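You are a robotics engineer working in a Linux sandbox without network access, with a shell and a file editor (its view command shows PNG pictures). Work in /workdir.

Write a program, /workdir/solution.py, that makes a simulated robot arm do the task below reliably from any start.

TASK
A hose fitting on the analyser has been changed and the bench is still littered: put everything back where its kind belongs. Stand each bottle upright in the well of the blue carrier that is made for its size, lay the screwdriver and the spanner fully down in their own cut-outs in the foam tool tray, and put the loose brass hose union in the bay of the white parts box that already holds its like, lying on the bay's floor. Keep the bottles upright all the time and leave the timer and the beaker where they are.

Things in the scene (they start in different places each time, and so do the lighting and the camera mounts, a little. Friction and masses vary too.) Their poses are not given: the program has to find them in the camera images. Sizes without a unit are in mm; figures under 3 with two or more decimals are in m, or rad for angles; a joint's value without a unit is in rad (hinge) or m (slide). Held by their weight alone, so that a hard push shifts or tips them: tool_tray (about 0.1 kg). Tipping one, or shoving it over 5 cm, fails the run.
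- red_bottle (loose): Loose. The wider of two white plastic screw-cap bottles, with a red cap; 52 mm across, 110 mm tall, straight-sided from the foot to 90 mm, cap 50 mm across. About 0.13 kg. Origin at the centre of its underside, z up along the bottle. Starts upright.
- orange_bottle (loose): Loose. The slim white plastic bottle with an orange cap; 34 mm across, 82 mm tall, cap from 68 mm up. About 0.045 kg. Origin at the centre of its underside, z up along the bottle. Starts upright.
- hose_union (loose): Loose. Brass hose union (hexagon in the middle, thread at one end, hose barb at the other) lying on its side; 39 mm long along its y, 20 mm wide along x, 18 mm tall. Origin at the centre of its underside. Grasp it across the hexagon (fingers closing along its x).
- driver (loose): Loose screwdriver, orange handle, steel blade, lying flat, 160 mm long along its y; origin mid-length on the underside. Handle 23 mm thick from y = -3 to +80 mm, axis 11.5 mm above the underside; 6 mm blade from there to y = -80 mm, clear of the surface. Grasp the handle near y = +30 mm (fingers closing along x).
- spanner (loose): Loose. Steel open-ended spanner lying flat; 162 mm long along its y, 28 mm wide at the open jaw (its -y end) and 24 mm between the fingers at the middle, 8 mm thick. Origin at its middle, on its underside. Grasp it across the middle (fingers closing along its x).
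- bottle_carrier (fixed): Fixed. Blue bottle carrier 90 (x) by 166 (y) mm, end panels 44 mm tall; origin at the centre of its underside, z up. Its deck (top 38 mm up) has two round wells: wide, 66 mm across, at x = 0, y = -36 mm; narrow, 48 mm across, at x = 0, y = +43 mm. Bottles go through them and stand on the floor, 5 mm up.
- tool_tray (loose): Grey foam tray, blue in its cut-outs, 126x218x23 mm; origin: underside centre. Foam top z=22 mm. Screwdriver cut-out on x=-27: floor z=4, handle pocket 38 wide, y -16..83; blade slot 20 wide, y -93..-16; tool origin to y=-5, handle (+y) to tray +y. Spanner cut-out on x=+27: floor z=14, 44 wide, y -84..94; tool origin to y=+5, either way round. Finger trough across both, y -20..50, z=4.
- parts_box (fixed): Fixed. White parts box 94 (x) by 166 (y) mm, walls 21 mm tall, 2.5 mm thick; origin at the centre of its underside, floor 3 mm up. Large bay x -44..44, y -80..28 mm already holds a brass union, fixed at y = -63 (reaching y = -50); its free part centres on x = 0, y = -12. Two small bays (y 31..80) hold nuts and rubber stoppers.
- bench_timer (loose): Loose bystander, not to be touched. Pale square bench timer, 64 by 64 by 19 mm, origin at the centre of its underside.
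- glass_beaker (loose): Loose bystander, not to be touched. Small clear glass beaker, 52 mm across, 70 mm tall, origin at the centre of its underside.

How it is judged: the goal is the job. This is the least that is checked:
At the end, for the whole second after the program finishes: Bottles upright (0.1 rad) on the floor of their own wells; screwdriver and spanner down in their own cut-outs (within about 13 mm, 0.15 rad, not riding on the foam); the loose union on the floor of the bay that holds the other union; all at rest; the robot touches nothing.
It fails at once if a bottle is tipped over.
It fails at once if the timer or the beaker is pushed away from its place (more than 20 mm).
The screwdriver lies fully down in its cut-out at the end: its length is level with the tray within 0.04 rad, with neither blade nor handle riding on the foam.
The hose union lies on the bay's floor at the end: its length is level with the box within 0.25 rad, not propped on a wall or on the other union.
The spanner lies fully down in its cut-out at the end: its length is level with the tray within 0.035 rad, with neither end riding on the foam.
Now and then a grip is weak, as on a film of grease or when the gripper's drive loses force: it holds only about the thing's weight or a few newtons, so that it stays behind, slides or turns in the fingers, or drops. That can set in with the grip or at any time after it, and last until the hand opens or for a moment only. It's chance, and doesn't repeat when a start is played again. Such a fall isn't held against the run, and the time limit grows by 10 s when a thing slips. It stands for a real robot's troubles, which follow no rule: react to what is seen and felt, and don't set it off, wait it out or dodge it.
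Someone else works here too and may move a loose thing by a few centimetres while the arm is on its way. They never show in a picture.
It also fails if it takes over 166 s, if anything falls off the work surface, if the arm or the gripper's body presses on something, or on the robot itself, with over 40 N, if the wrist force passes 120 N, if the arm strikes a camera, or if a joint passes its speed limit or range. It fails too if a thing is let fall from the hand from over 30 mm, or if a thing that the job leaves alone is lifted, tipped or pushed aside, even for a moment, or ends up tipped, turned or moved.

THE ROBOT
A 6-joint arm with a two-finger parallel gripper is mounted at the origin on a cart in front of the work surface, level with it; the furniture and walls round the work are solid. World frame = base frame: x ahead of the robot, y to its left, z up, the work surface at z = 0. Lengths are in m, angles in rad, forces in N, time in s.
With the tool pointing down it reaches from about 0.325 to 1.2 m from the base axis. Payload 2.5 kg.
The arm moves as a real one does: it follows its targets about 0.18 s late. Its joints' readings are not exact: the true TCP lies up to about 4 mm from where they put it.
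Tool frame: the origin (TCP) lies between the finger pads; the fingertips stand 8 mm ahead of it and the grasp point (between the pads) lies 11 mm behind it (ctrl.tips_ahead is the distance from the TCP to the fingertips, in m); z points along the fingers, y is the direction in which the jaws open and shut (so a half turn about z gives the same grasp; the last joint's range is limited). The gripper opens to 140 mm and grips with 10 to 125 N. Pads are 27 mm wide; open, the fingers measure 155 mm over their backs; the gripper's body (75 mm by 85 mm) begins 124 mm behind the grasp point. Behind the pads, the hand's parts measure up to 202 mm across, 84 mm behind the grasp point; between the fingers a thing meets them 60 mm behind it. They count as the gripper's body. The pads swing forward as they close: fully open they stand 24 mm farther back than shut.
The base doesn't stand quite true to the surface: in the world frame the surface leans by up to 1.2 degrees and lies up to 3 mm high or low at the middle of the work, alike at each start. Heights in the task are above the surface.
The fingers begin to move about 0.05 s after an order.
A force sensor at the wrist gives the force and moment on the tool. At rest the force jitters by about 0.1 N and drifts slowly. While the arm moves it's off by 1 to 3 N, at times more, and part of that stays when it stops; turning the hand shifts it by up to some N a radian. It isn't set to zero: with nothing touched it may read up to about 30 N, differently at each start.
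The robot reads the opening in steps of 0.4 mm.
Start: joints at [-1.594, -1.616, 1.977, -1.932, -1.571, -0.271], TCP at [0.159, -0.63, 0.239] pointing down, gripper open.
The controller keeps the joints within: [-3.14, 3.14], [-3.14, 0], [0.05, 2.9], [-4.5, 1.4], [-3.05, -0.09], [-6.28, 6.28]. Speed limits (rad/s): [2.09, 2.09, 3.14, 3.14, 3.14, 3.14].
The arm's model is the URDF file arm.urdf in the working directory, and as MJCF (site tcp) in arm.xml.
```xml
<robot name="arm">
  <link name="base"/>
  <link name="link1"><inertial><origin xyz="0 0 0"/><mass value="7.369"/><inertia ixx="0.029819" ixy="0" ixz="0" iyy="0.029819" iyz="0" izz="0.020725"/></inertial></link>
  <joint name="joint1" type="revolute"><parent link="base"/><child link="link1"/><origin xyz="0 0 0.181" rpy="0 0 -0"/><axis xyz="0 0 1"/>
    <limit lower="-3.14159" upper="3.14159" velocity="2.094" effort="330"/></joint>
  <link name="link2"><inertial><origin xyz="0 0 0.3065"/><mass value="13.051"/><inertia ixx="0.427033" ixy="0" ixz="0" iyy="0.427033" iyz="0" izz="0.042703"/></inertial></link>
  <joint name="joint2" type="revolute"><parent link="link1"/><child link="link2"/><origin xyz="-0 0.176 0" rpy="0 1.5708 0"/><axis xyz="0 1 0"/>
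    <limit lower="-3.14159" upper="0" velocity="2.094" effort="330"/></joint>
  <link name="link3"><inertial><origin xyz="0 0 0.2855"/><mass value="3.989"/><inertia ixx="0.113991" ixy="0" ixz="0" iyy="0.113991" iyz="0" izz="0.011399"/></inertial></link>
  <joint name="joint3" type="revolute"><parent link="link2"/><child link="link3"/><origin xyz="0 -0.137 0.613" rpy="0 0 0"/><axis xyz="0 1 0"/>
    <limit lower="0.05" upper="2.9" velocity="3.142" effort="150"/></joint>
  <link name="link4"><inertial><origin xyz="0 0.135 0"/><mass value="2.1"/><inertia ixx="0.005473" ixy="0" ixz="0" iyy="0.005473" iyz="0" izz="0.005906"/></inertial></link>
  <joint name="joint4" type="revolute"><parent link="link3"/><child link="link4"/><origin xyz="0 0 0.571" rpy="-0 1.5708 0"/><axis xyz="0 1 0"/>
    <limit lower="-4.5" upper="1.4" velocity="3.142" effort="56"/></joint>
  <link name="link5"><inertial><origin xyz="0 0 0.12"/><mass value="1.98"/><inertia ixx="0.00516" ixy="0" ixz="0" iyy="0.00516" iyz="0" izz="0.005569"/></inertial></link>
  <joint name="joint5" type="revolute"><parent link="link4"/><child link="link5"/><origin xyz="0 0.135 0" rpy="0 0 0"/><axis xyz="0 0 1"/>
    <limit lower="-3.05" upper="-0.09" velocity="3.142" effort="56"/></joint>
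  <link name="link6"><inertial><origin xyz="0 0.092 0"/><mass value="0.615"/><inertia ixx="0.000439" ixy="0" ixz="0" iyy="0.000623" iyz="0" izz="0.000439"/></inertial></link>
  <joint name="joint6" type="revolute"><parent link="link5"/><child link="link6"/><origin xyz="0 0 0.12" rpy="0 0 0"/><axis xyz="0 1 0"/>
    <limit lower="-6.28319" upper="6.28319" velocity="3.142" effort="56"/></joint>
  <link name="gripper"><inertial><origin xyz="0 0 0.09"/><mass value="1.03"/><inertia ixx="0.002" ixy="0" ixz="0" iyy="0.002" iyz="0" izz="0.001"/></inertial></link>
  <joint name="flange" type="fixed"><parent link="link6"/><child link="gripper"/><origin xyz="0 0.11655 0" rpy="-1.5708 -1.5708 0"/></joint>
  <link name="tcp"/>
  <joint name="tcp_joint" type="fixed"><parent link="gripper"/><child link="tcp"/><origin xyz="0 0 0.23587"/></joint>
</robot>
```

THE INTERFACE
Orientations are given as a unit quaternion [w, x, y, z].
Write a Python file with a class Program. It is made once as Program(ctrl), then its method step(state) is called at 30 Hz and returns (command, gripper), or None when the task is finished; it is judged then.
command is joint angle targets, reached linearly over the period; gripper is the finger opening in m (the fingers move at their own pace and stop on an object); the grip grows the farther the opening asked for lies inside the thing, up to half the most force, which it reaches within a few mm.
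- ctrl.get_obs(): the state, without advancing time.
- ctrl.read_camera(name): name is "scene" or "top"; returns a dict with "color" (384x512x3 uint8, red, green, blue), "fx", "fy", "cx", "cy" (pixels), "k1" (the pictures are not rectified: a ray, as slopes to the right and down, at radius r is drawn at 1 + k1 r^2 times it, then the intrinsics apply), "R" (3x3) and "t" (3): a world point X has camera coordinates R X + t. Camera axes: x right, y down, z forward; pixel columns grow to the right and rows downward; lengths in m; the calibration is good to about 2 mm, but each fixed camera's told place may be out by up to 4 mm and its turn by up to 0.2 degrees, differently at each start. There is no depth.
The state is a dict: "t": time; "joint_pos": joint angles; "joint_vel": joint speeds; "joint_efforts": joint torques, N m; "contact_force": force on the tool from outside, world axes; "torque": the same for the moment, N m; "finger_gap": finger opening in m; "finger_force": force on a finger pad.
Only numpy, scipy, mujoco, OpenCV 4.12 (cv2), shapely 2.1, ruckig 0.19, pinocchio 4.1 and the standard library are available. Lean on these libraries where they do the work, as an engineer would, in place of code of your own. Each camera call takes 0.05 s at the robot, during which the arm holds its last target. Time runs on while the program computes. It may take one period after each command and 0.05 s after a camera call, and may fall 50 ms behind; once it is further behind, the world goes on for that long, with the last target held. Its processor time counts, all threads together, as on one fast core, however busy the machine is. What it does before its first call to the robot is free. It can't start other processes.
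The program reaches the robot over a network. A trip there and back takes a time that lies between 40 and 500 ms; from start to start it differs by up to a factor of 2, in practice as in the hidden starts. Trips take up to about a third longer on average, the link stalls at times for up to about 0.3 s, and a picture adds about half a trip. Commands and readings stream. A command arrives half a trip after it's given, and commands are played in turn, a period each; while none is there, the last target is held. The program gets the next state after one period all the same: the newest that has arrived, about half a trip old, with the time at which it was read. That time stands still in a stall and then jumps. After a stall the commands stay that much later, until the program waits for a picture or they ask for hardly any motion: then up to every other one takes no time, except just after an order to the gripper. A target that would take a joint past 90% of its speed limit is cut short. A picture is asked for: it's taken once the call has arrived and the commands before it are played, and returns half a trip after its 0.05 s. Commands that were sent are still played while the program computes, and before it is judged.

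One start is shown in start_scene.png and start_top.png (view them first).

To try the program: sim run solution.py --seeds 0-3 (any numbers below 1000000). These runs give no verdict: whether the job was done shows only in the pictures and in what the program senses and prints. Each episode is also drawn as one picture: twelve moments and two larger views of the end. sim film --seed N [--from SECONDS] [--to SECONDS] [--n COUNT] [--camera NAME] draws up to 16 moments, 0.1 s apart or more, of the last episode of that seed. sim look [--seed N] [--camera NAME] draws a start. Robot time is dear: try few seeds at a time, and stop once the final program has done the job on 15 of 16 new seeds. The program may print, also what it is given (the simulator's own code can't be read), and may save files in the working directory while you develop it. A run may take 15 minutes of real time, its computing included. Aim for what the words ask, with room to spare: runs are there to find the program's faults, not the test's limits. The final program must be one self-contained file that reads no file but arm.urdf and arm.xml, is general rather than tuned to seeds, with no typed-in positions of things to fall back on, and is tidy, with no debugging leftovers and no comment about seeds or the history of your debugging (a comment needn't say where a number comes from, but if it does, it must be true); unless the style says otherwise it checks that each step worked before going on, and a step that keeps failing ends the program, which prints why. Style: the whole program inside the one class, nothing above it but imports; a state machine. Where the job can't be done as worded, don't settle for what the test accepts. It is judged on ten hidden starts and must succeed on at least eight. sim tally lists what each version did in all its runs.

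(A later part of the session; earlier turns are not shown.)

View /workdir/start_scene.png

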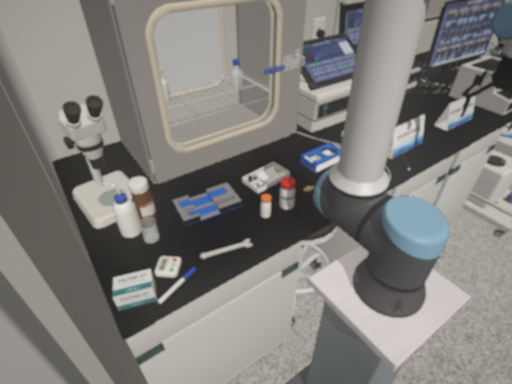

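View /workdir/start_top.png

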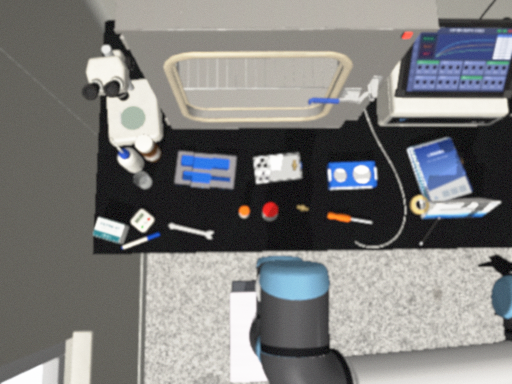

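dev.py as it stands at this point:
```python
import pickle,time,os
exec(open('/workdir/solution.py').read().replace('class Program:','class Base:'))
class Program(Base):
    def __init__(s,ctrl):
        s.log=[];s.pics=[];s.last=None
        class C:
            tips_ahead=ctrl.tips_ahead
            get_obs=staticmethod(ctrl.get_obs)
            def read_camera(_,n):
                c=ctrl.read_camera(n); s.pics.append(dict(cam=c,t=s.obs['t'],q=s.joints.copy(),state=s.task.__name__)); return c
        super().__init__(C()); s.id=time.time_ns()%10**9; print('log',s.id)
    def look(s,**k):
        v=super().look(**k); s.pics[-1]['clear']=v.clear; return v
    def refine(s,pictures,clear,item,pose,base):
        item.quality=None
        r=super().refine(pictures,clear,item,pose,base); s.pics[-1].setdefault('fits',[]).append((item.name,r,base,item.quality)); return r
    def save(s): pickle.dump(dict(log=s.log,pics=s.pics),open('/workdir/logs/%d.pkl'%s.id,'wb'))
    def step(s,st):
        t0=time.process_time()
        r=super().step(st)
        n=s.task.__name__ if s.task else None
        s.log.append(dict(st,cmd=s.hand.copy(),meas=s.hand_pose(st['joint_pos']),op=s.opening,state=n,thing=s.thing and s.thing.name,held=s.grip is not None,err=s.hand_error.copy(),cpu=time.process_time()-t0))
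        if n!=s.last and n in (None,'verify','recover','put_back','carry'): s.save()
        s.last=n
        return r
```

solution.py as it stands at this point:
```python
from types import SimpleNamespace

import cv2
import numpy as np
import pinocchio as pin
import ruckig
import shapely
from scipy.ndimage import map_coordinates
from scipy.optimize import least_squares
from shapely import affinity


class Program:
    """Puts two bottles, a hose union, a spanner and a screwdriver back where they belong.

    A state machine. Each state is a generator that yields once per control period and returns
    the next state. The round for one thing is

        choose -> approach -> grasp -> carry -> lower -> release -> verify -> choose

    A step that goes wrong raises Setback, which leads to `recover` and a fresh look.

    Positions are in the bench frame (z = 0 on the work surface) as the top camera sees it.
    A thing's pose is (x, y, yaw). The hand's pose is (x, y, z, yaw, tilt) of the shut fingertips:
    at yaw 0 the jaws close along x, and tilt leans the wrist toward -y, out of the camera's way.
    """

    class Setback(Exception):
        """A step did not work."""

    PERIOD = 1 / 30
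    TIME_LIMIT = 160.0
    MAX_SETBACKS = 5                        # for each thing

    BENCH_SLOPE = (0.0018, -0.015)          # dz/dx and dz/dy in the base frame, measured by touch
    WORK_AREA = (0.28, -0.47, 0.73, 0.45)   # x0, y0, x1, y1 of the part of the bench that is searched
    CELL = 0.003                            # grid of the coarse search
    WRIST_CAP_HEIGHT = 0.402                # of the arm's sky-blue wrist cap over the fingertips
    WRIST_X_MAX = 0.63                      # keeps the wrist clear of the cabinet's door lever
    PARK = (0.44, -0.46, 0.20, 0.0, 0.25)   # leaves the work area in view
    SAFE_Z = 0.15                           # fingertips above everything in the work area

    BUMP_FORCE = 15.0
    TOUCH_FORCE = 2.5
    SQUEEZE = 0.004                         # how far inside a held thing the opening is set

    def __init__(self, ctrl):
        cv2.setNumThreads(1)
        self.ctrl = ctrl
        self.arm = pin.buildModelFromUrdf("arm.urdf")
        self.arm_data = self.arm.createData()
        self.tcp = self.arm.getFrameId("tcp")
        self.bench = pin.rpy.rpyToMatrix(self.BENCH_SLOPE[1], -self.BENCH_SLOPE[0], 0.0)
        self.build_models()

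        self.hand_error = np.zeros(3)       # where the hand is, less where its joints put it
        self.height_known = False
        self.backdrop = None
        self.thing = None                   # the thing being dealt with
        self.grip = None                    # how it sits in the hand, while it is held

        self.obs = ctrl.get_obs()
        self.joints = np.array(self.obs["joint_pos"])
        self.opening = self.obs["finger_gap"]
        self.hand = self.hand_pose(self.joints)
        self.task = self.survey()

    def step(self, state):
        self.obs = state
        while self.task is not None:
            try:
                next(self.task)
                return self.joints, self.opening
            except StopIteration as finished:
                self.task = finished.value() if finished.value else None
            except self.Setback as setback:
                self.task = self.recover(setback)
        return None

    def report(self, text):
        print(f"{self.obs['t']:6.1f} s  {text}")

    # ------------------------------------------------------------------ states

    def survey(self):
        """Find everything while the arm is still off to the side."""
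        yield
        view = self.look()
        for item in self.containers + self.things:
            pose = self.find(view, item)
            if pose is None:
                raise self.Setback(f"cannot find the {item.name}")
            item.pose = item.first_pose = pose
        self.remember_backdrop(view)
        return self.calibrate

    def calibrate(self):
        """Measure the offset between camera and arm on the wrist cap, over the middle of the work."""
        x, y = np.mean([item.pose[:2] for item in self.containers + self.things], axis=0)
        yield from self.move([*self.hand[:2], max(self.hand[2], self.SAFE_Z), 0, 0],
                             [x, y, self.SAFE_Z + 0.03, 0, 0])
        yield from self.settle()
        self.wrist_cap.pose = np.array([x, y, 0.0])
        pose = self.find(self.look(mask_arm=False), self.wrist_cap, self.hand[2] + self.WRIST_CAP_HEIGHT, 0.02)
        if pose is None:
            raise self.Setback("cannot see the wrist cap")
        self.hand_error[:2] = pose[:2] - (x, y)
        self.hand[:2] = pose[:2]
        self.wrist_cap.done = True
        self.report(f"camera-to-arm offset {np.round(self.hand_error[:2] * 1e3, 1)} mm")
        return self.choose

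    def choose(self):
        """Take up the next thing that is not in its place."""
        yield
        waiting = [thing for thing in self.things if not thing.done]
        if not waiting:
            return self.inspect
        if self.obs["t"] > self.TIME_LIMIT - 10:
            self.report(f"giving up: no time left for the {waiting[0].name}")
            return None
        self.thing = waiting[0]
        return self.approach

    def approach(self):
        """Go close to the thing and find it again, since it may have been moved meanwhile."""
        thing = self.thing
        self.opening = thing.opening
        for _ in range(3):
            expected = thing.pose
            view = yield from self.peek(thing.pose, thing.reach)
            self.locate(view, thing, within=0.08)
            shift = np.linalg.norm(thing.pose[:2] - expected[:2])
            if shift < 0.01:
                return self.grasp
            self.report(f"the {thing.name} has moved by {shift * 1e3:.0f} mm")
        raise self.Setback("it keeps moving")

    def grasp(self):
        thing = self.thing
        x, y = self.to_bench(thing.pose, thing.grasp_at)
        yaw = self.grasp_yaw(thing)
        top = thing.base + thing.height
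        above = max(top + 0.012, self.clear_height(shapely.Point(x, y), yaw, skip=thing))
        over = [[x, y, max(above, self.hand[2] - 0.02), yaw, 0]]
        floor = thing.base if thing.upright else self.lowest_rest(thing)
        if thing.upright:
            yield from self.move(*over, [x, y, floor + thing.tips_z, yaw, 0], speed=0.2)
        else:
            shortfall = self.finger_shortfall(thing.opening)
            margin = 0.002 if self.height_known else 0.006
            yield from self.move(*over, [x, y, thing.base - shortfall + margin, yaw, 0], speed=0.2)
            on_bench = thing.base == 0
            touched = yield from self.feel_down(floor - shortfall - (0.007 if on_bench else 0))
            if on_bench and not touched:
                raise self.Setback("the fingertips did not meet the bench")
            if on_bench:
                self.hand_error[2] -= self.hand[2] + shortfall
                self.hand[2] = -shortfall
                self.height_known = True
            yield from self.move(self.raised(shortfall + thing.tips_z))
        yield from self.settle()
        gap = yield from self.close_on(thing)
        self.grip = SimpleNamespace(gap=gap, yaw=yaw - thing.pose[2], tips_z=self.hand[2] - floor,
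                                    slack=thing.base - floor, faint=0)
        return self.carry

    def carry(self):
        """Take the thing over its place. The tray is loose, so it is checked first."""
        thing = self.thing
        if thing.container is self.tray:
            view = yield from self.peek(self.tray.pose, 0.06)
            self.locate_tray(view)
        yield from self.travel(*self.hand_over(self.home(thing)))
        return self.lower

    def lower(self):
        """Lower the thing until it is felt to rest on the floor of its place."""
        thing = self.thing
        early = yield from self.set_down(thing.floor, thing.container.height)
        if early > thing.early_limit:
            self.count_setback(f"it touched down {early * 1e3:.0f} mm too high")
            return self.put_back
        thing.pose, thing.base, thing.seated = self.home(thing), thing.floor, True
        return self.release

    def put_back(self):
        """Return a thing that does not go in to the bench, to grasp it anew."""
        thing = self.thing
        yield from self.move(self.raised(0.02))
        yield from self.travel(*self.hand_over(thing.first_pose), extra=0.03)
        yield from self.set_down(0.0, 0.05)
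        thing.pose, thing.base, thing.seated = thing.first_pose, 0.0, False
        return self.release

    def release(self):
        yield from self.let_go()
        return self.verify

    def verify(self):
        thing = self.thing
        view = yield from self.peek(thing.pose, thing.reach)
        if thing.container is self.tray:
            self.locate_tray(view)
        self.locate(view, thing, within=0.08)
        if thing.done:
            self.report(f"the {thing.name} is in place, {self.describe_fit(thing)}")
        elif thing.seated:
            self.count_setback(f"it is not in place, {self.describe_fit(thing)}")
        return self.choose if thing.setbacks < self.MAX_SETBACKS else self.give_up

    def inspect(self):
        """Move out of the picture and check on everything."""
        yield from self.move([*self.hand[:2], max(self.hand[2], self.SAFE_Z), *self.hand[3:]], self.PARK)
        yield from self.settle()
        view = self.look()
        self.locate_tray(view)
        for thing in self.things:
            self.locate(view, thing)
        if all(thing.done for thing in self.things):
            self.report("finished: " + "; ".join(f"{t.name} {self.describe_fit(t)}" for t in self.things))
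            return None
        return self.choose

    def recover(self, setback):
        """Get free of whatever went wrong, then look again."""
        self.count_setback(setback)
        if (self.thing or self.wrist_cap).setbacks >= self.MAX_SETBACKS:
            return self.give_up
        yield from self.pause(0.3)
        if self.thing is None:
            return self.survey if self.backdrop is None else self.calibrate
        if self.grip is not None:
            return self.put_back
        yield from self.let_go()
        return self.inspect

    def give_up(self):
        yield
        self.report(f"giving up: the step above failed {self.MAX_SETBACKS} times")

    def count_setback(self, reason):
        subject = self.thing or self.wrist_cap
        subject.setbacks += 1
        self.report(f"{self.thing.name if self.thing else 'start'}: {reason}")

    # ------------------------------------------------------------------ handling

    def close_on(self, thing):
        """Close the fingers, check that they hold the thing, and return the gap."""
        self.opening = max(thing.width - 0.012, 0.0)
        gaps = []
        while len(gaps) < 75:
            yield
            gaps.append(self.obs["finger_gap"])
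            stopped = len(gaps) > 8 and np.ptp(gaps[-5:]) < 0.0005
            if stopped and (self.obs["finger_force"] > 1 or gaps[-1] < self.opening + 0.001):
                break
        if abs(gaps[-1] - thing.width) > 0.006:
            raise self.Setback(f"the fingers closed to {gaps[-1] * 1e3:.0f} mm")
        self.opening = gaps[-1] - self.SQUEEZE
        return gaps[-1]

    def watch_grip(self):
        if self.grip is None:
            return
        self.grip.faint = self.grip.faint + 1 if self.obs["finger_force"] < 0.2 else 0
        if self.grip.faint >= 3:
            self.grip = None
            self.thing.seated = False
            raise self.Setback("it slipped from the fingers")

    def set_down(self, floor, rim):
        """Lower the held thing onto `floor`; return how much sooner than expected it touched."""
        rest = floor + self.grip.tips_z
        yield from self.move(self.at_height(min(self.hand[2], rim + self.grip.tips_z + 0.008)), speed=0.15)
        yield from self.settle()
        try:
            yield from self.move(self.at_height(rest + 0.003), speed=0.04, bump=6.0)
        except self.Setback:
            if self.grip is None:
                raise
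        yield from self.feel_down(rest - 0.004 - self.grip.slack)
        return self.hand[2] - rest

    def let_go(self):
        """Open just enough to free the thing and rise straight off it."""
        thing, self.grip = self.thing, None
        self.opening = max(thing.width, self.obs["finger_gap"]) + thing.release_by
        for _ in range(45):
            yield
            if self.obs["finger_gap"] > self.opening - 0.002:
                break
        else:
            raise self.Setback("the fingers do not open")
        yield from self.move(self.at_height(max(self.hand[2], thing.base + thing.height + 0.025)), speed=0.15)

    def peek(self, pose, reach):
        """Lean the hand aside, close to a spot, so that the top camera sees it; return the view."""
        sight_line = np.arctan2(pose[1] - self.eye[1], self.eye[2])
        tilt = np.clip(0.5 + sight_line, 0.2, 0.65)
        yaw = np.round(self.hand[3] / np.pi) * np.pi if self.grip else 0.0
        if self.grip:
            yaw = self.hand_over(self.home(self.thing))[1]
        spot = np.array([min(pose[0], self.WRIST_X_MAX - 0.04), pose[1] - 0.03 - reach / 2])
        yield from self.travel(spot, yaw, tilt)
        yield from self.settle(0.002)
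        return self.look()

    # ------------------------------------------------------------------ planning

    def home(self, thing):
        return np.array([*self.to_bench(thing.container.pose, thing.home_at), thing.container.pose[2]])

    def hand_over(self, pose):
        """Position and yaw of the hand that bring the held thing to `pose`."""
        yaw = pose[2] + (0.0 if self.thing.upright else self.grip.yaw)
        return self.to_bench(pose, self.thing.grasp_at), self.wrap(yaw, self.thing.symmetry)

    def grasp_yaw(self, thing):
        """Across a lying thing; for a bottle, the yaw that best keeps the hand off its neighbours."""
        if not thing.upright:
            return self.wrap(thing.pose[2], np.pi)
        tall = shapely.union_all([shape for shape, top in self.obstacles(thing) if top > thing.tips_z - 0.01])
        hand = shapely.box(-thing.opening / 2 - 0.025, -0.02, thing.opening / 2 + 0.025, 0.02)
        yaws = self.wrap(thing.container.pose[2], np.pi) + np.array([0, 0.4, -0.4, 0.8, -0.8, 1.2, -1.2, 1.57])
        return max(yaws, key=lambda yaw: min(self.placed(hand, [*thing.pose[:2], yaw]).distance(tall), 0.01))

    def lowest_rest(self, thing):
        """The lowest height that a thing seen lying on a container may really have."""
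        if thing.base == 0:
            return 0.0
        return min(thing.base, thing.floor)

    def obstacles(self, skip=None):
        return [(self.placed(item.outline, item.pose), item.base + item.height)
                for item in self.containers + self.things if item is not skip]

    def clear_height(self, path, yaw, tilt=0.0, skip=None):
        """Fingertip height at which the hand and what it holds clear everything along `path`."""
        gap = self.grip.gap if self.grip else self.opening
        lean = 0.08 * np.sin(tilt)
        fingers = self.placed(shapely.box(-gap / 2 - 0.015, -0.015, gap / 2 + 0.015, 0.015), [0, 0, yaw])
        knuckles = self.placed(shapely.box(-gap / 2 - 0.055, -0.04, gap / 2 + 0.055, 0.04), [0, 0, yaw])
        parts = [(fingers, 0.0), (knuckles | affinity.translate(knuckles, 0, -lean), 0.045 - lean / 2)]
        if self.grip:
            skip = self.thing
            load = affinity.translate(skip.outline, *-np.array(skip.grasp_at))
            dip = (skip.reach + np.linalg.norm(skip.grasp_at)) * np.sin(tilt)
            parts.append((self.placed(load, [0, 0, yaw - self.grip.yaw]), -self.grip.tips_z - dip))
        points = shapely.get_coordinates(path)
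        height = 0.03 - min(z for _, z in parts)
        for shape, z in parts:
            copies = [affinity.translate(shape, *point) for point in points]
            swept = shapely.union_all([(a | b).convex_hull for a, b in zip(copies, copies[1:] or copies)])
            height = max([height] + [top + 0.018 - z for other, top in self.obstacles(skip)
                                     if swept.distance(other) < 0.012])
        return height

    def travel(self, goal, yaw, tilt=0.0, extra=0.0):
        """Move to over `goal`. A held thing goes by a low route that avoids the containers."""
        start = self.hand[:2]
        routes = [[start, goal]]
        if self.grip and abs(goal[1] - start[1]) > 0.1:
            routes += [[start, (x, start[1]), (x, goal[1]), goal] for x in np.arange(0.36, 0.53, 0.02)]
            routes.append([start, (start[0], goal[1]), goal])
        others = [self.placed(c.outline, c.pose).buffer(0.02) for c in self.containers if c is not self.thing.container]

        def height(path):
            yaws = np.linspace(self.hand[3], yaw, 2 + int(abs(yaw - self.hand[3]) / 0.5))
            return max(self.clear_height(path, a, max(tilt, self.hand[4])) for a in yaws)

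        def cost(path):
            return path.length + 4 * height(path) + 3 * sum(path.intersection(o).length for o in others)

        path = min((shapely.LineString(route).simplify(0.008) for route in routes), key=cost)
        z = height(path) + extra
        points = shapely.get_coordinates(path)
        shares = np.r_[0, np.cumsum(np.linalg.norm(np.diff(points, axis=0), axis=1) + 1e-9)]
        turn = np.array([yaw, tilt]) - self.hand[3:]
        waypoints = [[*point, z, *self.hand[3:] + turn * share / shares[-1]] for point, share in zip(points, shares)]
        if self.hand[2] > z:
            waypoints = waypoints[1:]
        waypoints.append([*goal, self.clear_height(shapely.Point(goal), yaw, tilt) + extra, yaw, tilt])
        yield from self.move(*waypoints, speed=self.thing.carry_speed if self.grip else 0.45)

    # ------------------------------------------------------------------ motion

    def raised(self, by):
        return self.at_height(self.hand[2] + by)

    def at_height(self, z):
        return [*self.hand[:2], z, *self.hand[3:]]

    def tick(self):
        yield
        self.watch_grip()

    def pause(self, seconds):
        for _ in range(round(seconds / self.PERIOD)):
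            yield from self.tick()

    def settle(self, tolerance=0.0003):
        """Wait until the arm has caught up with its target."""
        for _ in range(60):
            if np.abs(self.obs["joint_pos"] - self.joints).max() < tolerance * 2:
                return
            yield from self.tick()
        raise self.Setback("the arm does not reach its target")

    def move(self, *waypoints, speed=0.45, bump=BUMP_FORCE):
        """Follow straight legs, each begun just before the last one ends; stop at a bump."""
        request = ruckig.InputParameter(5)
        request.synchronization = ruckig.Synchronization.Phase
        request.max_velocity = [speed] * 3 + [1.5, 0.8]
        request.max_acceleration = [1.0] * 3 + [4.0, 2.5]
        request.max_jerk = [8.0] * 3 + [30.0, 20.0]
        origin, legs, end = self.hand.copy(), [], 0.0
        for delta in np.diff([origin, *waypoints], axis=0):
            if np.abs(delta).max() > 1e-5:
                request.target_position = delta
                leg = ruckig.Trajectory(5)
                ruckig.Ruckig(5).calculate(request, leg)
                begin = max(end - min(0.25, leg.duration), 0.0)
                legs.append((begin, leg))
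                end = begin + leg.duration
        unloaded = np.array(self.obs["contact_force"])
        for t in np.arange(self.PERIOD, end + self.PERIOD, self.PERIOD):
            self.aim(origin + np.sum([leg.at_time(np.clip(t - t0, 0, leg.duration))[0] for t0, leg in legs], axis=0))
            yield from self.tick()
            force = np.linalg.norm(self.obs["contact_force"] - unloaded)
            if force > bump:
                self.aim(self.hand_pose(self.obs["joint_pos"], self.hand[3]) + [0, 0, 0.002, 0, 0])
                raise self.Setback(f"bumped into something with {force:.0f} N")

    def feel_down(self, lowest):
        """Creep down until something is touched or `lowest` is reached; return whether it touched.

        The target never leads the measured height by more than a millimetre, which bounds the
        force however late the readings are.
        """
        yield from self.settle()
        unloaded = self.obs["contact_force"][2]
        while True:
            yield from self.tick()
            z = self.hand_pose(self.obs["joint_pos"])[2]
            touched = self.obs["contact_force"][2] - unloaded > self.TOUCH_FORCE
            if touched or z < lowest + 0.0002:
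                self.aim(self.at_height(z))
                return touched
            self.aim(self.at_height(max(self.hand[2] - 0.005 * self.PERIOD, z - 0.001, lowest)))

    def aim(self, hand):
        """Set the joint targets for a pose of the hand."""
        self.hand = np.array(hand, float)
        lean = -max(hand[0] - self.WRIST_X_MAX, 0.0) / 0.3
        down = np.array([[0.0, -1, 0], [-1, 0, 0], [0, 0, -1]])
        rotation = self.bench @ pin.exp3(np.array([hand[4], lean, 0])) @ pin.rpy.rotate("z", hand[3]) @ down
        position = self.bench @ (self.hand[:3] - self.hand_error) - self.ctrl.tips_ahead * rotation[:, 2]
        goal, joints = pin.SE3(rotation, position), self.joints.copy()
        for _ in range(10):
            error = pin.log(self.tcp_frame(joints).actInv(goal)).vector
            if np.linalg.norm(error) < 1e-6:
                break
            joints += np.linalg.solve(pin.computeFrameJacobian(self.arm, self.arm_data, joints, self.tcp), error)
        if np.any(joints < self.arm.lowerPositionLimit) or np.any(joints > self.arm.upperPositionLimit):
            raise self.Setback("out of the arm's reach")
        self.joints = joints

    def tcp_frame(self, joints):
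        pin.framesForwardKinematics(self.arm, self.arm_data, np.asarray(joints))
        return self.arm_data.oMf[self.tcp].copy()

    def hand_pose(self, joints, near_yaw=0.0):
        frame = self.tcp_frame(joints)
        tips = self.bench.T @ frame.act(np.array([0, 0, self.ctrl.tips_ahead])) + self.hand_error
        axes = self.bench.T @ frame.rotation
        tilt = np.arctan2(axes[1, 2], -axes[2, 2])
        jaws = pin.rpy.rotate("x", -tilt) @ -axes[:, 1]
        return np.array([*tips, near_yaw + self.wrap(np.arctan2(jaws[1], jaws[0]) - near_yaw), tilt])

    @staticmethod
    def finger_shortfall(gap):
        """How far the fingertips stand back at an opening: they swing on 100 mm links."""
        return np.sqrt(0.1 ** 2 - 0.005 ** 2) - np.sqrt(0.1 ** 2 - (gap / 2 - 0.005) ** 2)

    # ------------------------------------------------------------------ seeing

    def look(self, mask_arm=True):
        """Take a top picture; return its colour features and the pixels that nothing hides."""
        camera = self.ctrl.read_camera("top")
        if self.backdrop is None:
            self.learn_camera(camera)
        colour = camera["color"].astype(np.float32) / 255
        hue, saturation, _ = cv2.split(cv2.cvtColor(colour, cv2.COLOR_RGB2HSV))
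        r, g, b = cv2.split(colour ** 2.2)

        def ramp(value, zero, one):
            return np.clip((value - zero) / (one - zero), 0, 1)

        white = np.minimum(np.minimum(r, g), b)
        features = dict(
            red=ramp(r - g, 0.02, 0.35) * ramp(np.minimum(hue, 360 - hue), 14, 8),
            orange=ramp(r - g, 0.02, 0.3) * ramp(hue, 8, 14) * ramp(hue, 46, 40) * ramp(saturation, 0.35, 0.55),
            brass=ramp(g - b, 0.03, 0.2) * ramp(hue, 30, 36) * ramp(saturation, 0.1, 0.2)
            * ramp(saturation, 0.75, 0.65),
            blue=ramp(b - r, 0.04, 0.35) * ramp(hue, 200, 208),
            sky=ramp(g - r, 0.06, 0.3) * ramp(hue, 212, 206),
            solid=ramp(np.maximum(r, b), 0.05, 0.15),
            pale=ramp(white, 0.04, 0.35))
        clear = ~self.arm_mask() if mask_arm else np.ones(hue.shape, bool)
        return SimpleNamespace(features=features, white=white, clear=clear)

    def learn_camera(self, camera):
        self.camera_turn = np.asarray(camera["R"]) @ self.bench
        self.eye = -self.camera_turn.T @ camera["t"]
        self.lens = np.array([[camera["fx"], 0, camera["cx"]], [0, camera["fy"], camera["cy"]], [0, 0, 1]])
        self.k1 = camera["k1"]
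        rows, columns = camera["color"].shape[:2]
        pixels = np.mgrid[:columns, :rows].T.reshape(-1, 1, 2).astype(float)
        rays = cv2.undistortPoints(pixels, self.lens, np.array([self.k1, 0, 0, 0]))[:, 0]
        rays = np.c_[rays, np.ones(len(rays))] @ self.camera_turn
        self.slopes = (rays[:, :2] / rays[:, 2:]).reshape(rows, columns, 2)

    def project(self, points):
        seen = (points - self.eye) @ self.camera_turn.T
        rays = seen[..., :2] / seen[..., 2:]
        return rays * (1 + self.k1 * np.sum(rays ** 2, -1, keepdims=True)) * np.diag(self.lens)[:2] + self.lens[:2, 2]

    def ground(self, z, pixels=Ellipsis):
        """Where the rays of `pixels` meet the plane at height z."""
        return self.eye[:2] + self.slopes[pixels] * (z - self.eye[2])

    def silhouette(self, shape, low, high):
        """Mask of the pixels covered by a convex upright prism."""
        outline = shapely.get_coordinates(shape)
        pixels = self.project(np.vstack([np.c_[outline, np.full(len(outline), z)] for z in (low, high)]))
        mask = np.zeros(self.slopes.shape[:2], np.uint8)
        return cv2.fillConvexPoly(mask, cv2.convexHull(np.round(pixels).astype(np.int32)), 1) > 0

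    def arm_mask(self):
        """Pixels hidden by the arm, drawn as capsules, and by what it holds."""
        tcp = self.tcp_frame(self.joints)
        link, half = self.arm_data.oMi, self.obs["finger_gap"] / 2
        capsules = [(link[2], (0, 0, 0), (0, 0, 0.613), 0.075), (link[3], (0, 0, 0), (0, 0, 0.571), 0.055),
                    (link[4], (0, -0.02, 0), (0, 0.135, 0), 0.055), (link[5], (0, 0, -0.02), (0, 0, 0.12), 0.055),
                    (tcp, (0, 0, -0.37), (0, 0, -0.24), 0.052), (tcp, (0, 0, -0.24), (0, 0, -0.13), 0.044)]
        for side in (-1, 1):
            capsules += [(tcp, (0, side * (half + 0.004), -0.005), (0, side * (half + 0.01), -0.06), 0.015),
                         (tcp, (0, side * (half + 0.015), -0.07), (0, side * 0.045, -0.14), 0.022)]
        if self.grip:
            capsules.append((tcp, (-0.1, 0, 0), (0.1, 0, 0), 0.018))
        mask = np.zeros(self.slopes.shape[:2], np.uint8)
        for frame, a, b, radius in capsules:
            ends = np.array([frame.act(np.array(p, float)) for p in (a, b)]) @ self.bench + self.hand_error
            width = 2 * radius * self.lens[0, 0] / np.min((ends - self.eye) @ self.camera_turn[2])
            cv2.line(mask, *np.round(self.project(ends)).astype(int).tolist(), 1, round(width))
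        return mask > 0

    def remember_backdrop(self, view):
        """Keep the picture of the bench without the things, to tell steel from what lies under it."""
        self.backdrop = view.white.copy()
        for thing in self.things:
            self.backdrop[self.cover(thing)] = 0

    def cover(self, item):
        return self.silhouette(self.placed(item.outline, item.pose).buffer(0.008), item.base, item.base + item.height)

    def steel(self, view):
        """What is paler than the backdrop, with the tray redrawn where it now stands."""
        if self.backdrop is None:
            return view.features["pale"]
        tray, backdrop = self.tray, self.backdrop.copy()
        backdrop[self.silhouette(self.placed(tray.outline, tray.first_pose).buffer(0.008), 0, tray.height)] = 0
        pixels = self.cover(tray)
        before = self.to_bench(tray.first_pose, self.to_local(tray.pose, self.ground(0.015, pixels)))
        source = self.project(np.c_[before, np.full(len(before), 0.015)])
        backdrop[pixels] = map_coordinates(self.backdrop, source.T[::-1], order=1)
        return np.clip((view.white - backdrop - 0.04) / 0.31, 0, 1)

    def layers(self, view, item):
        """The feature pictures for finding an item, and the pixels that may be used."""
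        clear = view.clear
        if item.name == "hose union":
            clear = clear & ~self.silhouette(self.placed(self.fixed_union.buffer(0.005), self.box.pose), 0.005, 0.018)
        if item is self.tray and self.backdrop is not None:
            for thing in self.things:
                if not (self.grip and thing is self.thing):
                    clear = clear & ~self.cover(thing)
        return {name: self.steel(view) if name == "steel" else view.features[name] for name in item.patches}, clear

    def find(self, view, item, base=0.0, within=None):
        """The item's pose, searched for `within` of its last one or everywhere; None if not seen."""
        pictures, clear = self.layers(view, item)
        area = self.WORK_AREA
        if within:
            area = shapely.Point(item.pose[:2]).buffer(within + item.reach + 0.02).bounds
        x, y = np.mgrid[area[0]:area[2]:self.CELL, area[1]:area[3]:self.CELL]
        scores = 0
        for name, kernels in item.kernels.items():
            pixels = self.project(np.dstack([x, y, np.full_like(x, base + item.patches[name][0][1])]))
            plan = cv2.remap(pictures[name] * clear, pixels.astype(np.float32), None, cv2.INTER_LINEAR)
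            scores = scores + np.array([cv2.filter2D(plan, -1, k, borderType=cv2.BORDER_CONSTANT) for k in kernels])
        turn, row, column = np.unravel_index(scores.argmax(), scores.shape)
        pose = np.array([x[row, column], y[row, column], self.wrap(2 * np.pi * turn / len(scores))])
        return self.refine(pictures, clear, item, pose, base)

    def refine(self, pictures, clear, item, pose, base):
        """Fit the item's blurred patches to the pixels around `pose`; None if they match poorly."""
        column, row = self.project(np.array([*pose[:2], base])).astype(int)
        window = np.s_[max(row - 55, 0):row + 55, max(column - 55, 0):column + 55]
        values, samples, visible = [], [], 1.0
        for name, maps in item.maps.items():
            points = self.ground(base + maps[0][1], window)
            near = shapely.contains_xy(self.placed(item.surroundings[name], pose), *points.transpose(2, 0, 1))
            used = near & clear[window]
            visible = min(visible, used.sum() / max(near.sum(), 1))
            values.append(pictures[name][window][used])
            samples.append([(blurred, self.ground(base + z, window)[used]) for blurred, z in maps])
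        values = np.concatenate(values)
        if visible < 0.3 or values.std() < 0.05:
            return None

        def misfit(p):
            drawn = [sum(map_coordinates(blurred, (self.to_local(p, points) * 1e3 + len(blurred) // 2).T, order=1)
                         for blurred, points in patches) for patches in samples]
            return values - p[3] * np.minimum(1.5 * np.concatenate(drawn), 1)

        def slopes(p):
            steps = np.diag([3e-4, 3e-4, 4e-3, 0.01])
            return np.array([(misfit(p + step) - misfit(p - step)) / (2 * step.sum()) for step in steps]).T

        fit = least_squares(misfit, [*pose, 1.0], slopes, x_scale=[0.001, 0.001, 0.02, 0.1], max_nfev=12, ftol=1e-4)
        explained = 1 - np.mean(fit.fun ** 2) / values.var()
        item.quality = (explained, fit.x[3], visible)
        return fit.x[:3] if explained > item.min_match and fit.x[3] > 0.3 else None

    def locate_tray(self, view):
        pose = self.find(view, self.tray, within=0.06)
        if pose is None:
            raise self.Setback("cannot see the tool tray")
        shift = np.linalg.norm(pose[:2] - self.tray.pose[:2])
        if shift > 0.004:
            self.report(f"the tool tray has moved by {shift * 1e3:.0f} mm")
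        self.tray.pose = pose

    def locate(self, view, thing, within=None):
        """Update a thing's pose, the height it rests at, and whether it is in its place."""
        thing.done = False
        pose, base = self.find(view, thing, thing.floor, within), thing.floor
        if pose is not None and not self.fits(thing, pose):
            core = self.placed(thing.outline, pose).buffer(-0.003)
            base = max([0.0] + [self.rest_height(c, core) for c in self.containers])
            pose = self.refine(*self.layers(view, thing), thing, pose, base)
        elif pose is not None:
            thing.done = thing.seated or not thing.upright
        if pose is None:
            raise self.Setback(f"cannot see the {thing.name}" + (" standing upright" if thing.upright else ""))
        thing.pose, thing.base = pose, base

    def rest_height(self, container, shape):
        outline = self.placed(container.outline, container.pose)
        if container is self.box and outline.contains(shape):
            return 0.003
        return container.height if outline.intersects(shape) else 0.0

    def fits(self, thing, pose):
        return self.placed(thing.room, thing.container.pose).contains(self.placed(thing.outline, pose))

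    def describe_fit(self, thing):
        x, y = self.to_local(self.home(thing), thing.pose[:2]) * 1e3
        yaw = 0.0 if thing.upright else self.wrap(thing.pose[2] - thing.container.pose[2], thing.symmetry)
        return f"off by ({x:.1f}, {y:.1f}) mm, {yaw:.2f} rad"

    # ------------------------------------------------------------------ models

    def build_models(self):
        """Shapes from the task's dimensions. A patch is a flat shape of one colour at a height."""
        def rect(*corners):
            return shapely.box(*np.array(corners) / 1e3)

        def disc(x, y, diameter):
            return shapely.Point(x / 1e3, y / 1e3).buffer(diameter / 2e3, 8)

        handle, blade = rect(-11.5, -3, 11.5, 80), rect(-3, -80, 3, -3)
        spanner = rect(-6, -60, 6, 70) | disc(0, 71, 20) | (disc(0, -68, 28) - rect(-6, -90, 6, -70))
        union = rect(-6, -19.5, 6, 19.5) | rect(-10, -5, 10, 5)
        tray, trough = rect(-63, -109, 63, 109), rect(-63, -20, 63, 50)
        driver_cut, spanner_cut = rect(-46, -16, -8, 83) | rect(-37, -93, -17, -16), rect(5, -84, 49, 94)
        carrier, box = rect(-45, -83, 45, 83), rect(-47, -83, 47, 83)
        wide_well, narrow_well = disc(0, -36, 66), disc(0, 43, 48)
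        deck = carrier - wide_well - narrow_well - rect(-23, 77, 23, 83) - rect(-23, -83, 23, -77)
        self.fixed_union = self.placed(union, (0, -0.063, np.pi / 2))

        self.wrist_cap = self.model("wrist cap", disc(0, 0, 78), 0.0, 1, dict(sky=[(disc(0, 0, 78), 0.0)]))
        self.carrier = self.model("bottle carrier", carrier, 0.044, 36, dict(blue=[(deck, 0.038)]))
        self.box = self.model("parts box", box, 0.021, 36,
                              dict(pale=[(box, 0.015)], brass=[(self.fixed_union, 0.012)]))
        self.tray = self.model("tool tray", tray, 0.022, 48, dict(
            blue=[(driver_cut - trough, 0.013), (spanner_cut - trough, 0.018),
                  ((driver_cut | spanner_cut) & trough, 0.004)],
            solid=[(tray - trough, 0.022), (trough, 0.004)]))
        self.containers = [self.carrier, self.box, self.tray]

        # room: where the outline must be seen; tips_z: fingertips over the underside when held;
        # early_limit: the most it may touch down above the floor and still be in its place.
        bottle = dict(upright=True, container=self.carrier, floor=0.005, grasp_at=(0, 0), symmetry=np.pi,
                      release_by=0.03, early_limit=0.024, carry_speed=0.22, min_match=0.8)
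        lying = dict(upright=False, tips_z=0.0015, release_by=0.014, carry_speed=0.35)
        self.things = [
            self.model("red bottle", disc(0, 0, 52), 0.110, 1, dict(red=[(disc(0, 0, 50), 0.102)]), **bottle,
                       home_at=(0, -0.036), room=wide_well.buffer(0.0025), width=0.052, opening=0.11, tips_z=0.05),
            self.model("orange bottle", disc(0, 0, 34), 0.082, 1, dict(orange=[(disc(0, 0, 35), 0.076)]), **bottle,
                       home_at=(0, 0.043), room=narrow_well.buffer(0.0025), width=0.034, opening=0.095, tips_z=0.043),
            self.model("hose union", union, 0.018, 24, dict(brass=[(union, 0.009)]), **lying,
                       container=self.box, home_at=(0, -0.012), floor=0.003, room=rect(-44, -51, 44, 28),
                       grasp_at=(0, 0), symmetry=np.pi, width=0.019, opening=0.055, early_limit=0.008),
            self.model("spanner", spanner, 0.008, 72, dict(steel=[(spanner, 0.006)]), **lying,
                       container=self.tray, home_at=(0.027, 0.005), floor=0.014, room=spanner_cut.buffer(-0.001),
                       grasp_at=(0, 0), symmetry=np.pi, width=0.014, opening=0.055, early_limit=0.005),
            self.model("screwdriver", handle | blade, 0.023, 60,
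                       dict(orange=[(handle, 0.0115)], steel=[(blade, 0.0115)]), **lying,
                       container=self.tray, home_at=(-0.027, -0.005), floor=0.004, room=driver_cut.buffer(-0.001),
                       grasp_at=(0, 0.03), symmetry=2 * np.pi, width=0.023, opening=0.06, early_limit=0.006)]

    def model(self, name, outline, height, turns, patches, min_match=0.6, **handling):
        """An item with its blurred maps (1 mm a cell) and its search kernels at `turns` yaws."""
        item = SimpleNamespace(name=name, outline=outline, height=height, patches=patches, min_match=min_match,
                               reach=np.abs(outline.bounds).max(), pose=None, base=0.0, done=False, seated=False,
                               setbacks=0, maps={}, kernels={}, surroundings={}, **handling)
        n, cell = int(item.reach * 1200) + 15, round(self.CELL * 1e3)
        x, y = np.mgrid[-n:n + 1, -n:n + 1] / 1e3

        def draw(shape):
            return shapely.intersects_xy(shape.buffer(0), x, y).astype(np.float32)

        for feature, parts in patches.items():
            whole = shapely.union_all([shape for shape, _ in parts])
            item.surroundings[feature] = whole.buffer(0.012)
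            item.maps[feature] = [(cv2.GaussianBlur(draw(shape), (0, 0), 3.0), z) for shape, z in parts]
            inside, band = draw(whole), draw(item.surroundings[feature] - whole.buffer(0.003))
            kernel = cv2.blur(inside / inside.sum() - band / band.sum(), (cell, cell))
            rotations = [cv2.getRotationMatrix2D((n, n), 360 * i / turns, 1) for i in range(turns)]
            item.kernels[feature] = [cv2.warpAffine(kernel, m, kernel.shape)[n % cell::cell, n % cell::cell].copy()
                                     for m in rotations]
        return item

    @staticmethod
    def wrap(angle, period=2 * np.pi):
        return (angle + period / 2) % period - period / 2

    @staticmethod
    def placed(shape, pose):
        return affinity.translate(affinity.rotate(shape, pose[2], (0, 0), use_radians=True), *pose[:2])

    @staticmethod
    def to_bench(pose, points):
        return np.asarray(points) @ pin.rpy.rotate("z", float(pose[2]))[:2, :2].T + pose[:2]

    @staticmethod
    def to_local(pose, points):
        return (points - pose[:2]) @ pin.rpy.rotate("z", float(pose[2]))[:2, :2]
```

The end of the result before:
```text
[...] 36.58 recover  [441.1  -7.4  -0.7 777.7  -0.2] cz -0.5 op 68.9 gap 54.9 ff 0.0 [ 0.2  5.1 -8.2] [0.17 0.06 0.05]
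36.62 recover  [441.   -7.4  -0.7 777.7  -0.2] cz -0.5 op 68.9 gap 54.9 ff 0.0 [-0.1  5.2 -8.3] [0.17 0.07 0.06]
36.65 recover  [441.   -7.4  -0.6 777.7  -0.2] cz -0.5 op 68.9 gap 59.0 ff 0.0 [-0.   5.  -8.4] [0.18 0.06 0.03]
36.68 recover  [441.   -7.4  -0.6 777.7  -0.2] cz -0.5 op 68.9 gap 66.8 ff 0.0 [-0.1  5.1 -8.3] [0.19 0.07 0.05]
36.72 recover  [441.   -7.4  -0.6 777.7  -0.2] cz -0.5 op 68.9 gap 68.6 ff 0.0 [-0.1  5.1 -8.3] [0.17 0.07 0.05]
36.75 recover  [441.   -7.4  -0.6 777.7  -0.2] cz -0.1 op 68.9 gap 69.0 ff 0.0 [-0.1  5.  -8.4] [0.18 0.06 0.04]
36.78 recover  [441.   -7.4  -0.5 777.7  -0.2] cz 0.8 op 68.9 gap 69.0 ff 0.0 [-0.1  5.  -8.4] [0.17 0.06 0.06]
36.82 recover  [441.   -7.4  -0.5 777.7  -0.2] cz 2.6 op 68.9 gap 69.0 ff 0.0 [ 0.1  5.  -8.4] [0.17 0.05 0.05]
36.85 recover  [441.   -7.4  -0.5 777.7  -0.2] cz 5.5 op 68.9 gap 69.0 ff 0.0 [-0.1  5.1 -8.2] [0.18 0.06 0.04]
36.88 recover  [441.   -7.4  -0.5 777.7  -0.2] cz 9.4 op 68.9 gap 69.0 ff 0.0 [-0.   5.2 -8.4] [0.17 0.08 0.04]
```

```bash
cd /workdir; python3 - <<'E'
s=open('solution.py').read()
def rep(a,b):
    global s
    assert s.count(a)==1,(a,s.count(a)); s=s.replace(a,b)
rep("WRIST_CAP_HEIGHT = 0.402","WRIST_CAP_HEIGHT = 0.405")
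rep('''        white = np.minimum(np.minimum(r, g), b)
        features = dict(
            red=ramp(r - g, 0.02, 0.35) * ramp(np.minimum(hue, 360 - hue), 14, 8),
            orange=ramp(r - g, 0.02, 0.3) * ramp(hue, 8, 14) * ramp(hue, 46, 40) * ramp(saturation, 0.35, 0.55),
''','''        def around(mask):
            return cv2.dilate(cv2.erode(mask.astype(np.uint8), np.ones((2, 2))), np.ones((7, 7)))

        white = np.minimum(np.minimum(r, g), b)
        warm = ramp(r - 1.24 * g + 0.24 * b, 0.02, 0.4)   # nil on grey and on the containers' blue
        vivid = (warm > 0.3) & (saturation > 0.7)
        features = dict(
            red=warm * around(vivid & ((hue < 8) | (hue > 345))),
            orange=warm * around(vivid & (hue > 14) & (hue < 44)),
''')
rep("            yield from self.move(self.raised(shortfall + thing.tips_z))","            yield from self.move(self.raised(shortfall + thing.tips_z), bump=np.inf)")
rep("max(self.hand[2] - 0.005 * self.PERIOD, z - 0.001, lowest)","max(self.hand[2] - 0.004 * self.PERIOD, z - 0.0008, lowest)")
rep("self.aim(self.at_height(z))\n","self.aim(self.at_height(z + self.EASE_OFF * touched))\n")
rep("self.hand_error[2] -= self.hand[2] + shortfall\n                self.hand[2] = -shortfall","self.hand_error[2] -= self.hand[2] + shortfall - self.EASE_OFF\n                self.hand[2] = self.EASE_OFF - shortfall")
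rep("self.raised(shortfall + thing.tips_z)","self.raised(shortfall + thing.tips_z - self.EASE_OFF)")
rep('''    SQUEEZE = 0.004                         # how far inside a held thing the opening is set
''','''    EASE_OFF = 0.0005                       # rise after a touch
    PAD_STIFFNESS = 16500.0                 # grip force per metre of opening inside a thing
    LOWERING_GRIP = 28.0                    # lets a thing that meets something yield in the fingers
''')
a=s.index("        self.opening = max(thing.width - 0.012"); b=s.index("    def watch_grip")
s=s[:a]+'''        shut = max(thing.width - 0.012, 0.0)
        while self.opening > shut:
            speed = 0.2 if self.opening > thing.width + 0.025 else 0.06
            self.opening = max(self.opening - speed * self.PERIOD, shut)
            yield
        readings = {}
        while len(readings) < 4 or np.ptp(list(readings.values())[-4:]) > 0.0005:
            yield
            readings[self.obs["t"]] = self.obs["finger_gap"]
        gap, force = self.obs["finger_gap"], self.obs["finger_force"]
        if abs(gap + force / self.PAD_STIFFNESS - thing.width) > 0.006:
            raise self.Setback(f"the fingers closed to {gap * 1e3:.0f} mm")
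        if force < 40:
            raise self.Setback(f"the grip is only {force:.0f} N")
        return gap

'''+s[b:]
rep('''        yield from self.settle()
        try:
            yield from self.move(self.at_height(rest + 0.003), speed=0.04, bump=6.0)''','''        if self.obs["finger_force"] > 40:
            self.opening = self.obs["finger_gap"] + (self.obs["finger_force"] - 2 * self.LOWERING_GRIP) / self.PAD_STIFFNESS
        yield from self.settle()
        try:
            yield from self.move(self.at_height(rest + 0.003), speed=0.03, bump=6.0)''')
s=s.replace('(self.obs["finger_force"] - 2 * self.LOWERING_GRIP)','(self.obs["finger_force"] - self.LOWERING_GRIP)')
open('solution.py','w').write(s)
s=open('dev.py').read()
s=s.replace("    def save(s)",'''    def lower(s):
        yield from s.settle()
        s.wrist_cap.pose=np.r_[s.hand[:2],0]
        p=s.find(s.look(mask_arm=False),s.wrist_cap,s.hand[2]+s.WRIST_CAP_HEIGHT,.02)
        print('   cap resid',None if p is None else ((p[:2]-s.hand[:2])*1e3).round(1),s.hand[:2].round(2))
        return (yield from super().lower())
    def save(s)''')
open('dev.py','w').write(s)
E
time sim run dev.py --seeds 0-3
```

```text
seed 0: ran (97.46 s, 4.67 s of it while the program computed)
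  peaks (forces smoothed over 0.04 s; joint_speed as a share of its limit): {'wrist_N': 23.14, 'joint_speed': 0.64}
  printed:
    log 502520245
       4.0 s  camera-to-arm offset [0.7 1.3] mm
       cap resid [-0.6  0.4] [ 0.57 -0.28]
      17.5 s  the red bottle is in place, off by (-0.5, 0.4) mm, 0.00 rad
      22.4 s  orange bottle: it slipped from the fingers
       cap resid [-0.6  0.1] [ 0.58 -0.2 ]
      38.6 s  the orange bottle is in place, off by (-0.6, 0.4) mm, 0.00 rad
       cap resid [-0.2 -1.1] [0.58 0.24]
      53.6 s  the hose union is in place, off by (0.1, -2.6) mm, 0.11 rad
      60.3 s  spanner: the fingers closed to 20 mm
      69.2 s  spanner: the fingers closed to 20 mm
      78.1 s  spanner: the fingers closed to 20 mm
      87.1 s  spanner: the fingers closed to 22 mm
      96.0 s  spanner: the fingers closed to 20 mm
      96.1 s  giving up: the step above failed 5 times
seed 1: ran (97.12 s, 3.98 s of it while the program computed)
  peaks (forces smoothed over 0.04 s; joint_speed as a share of its limit): {'wrist_N': 15.66, 'joint_speed': 0.61}
  printed:
    log 509349780
       3.9 s  camera-to-arm offset [-4.4  3.7] mm
       cap resid [-0.8  0.3] [ 0.59 -0.03]
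      15.9 s  the red bottle is in place, off by (1.4, -0.0) mm, 0.00 rad
       cap resid [-0.9  0.1] [0.58 0.04]
      28.2 s  the orange bottle is in place, off by (0.5, 0.2) mm, 0.00 rad
       cap resid [-0.5 -1.3] [0.57 0.28]
      43.8 s  the hose union is in place, off by (-1.7, 1.5) mm, 0.03 rad
      49.3 s  spanner: the fingers closed to 20 mm
      60.9 s  spanner: the fingers closed to 20 mm
      72.5 s  spanner: the fingers closed to 20 mm
      84.0 s  spanner: the fingers closed to 23 mm
      95.7 s  spanner: the fingers closed to 24 mm
      95.7 s  giving up: the step above failed 5 times
seed 2: ran (87.87 s, 3.75 s of it while the program computed)
  peaks (forces smoothed over 0.04 s; joint_speed as a share of its limit): {'wrist_N': 23.48, 'joint_speed': 0.58}; upsets: ['red_bottle was moved 19 mm at 3.3 s']
  printed:
    log 582509202
       4.0 s  camera-to-arm offset [1.  3.1] mm
       5.3 s  the red bottle has moved by 19 mm
       cap resid [ 0.1 -0.6] [0.57 0.22]
      17.2 s  the red bottle is in place, off by (0.0, -0.5) mm, 0.00 rad
       cap resid [ 0.2 -1. ] [0.58 0.3 ]
      31.8 s  the orange bottle is in place, off by (-0.4, -1.3) mm, 0.00 rad
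       cap resid [0. 1.] [ 0.57 -0.27]
      46.1 s  the hose union is in place, off by (0.7, -0.5) mm, -0.04 rad
      51.3 s  spanner: the fingers closed to 20 mm
      60.1 s  spanner: the fingers closed to 20 mm
      68.8 s  spanner: the fingers closed to 20 mm
      77.6 s  spanner: the fingers closed to 20 mm
      86.5 s  spanner: the fingers closed to 20 mm
      86.5 s  giving up: the step above failed 5 times
seed 3: ran (110.62 s, 4.74 s of it while the program computed)
  peaks (forces smoothed over 0.04 s; joint_speed as a share of its limit): {'wrist_N': 27.83, 'joint_speed': 0.64}; upsets: ['red_bottle was moved 25 mm at 3.2 s']
  printed:
    log 507054978
       3.9 s  camera-to-arm offset [-1.5 -1.8] mm
       5.4 s  the red bottle has moved by 25 mm
       cap resid [-0.4  0.3] [ 0.58 -0.04]
      12.1 s  red bottle: it slipped from the fingers
       cap resid [-0.4  0.3] [ 0.58 -0.04]
      27.6 s  the red bottle is in place, off by (1.3, 0.4) mm, 0.00 rad
       cap resid [-0.6 -0.1] [0.58 0.04]
      40.6 s  the orange bottle is in place, off by (-0.7, -0.7) mm, 0.00 rad
       cap resid [-1.2 -1. ] [0.56 0.23]
      56.0 s  the hose union is in place, off by (-1.4, -1.5) mm, -0.03 rad
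      61.6 s  spanner: the fingers closed to 20 mm
      73.4 s  spanner: the fingers closed to 20 mm
      85.5 s  spanner: the fingers closed to 20 mm
      97.4 s  spanner: the fingers closed to 20 mm
     109.2 s  spanner: the fingers closed to 20 mm
     109.2 s  giving up: the step above failed 5 times
seed 0 drawn, picture: /workdir/pics/film_23_0.png
seed 1 drawn, picture: /workdir/pics/film_23_1.png
seed 2 drawn, picture: /workdir/pics/film_23_2.png
seed 3 drawn, picture: /workdir/pics/film_23_3.png
4 run

real	2m19.279s
user	0m0.026s
sys	0m0.009s
```

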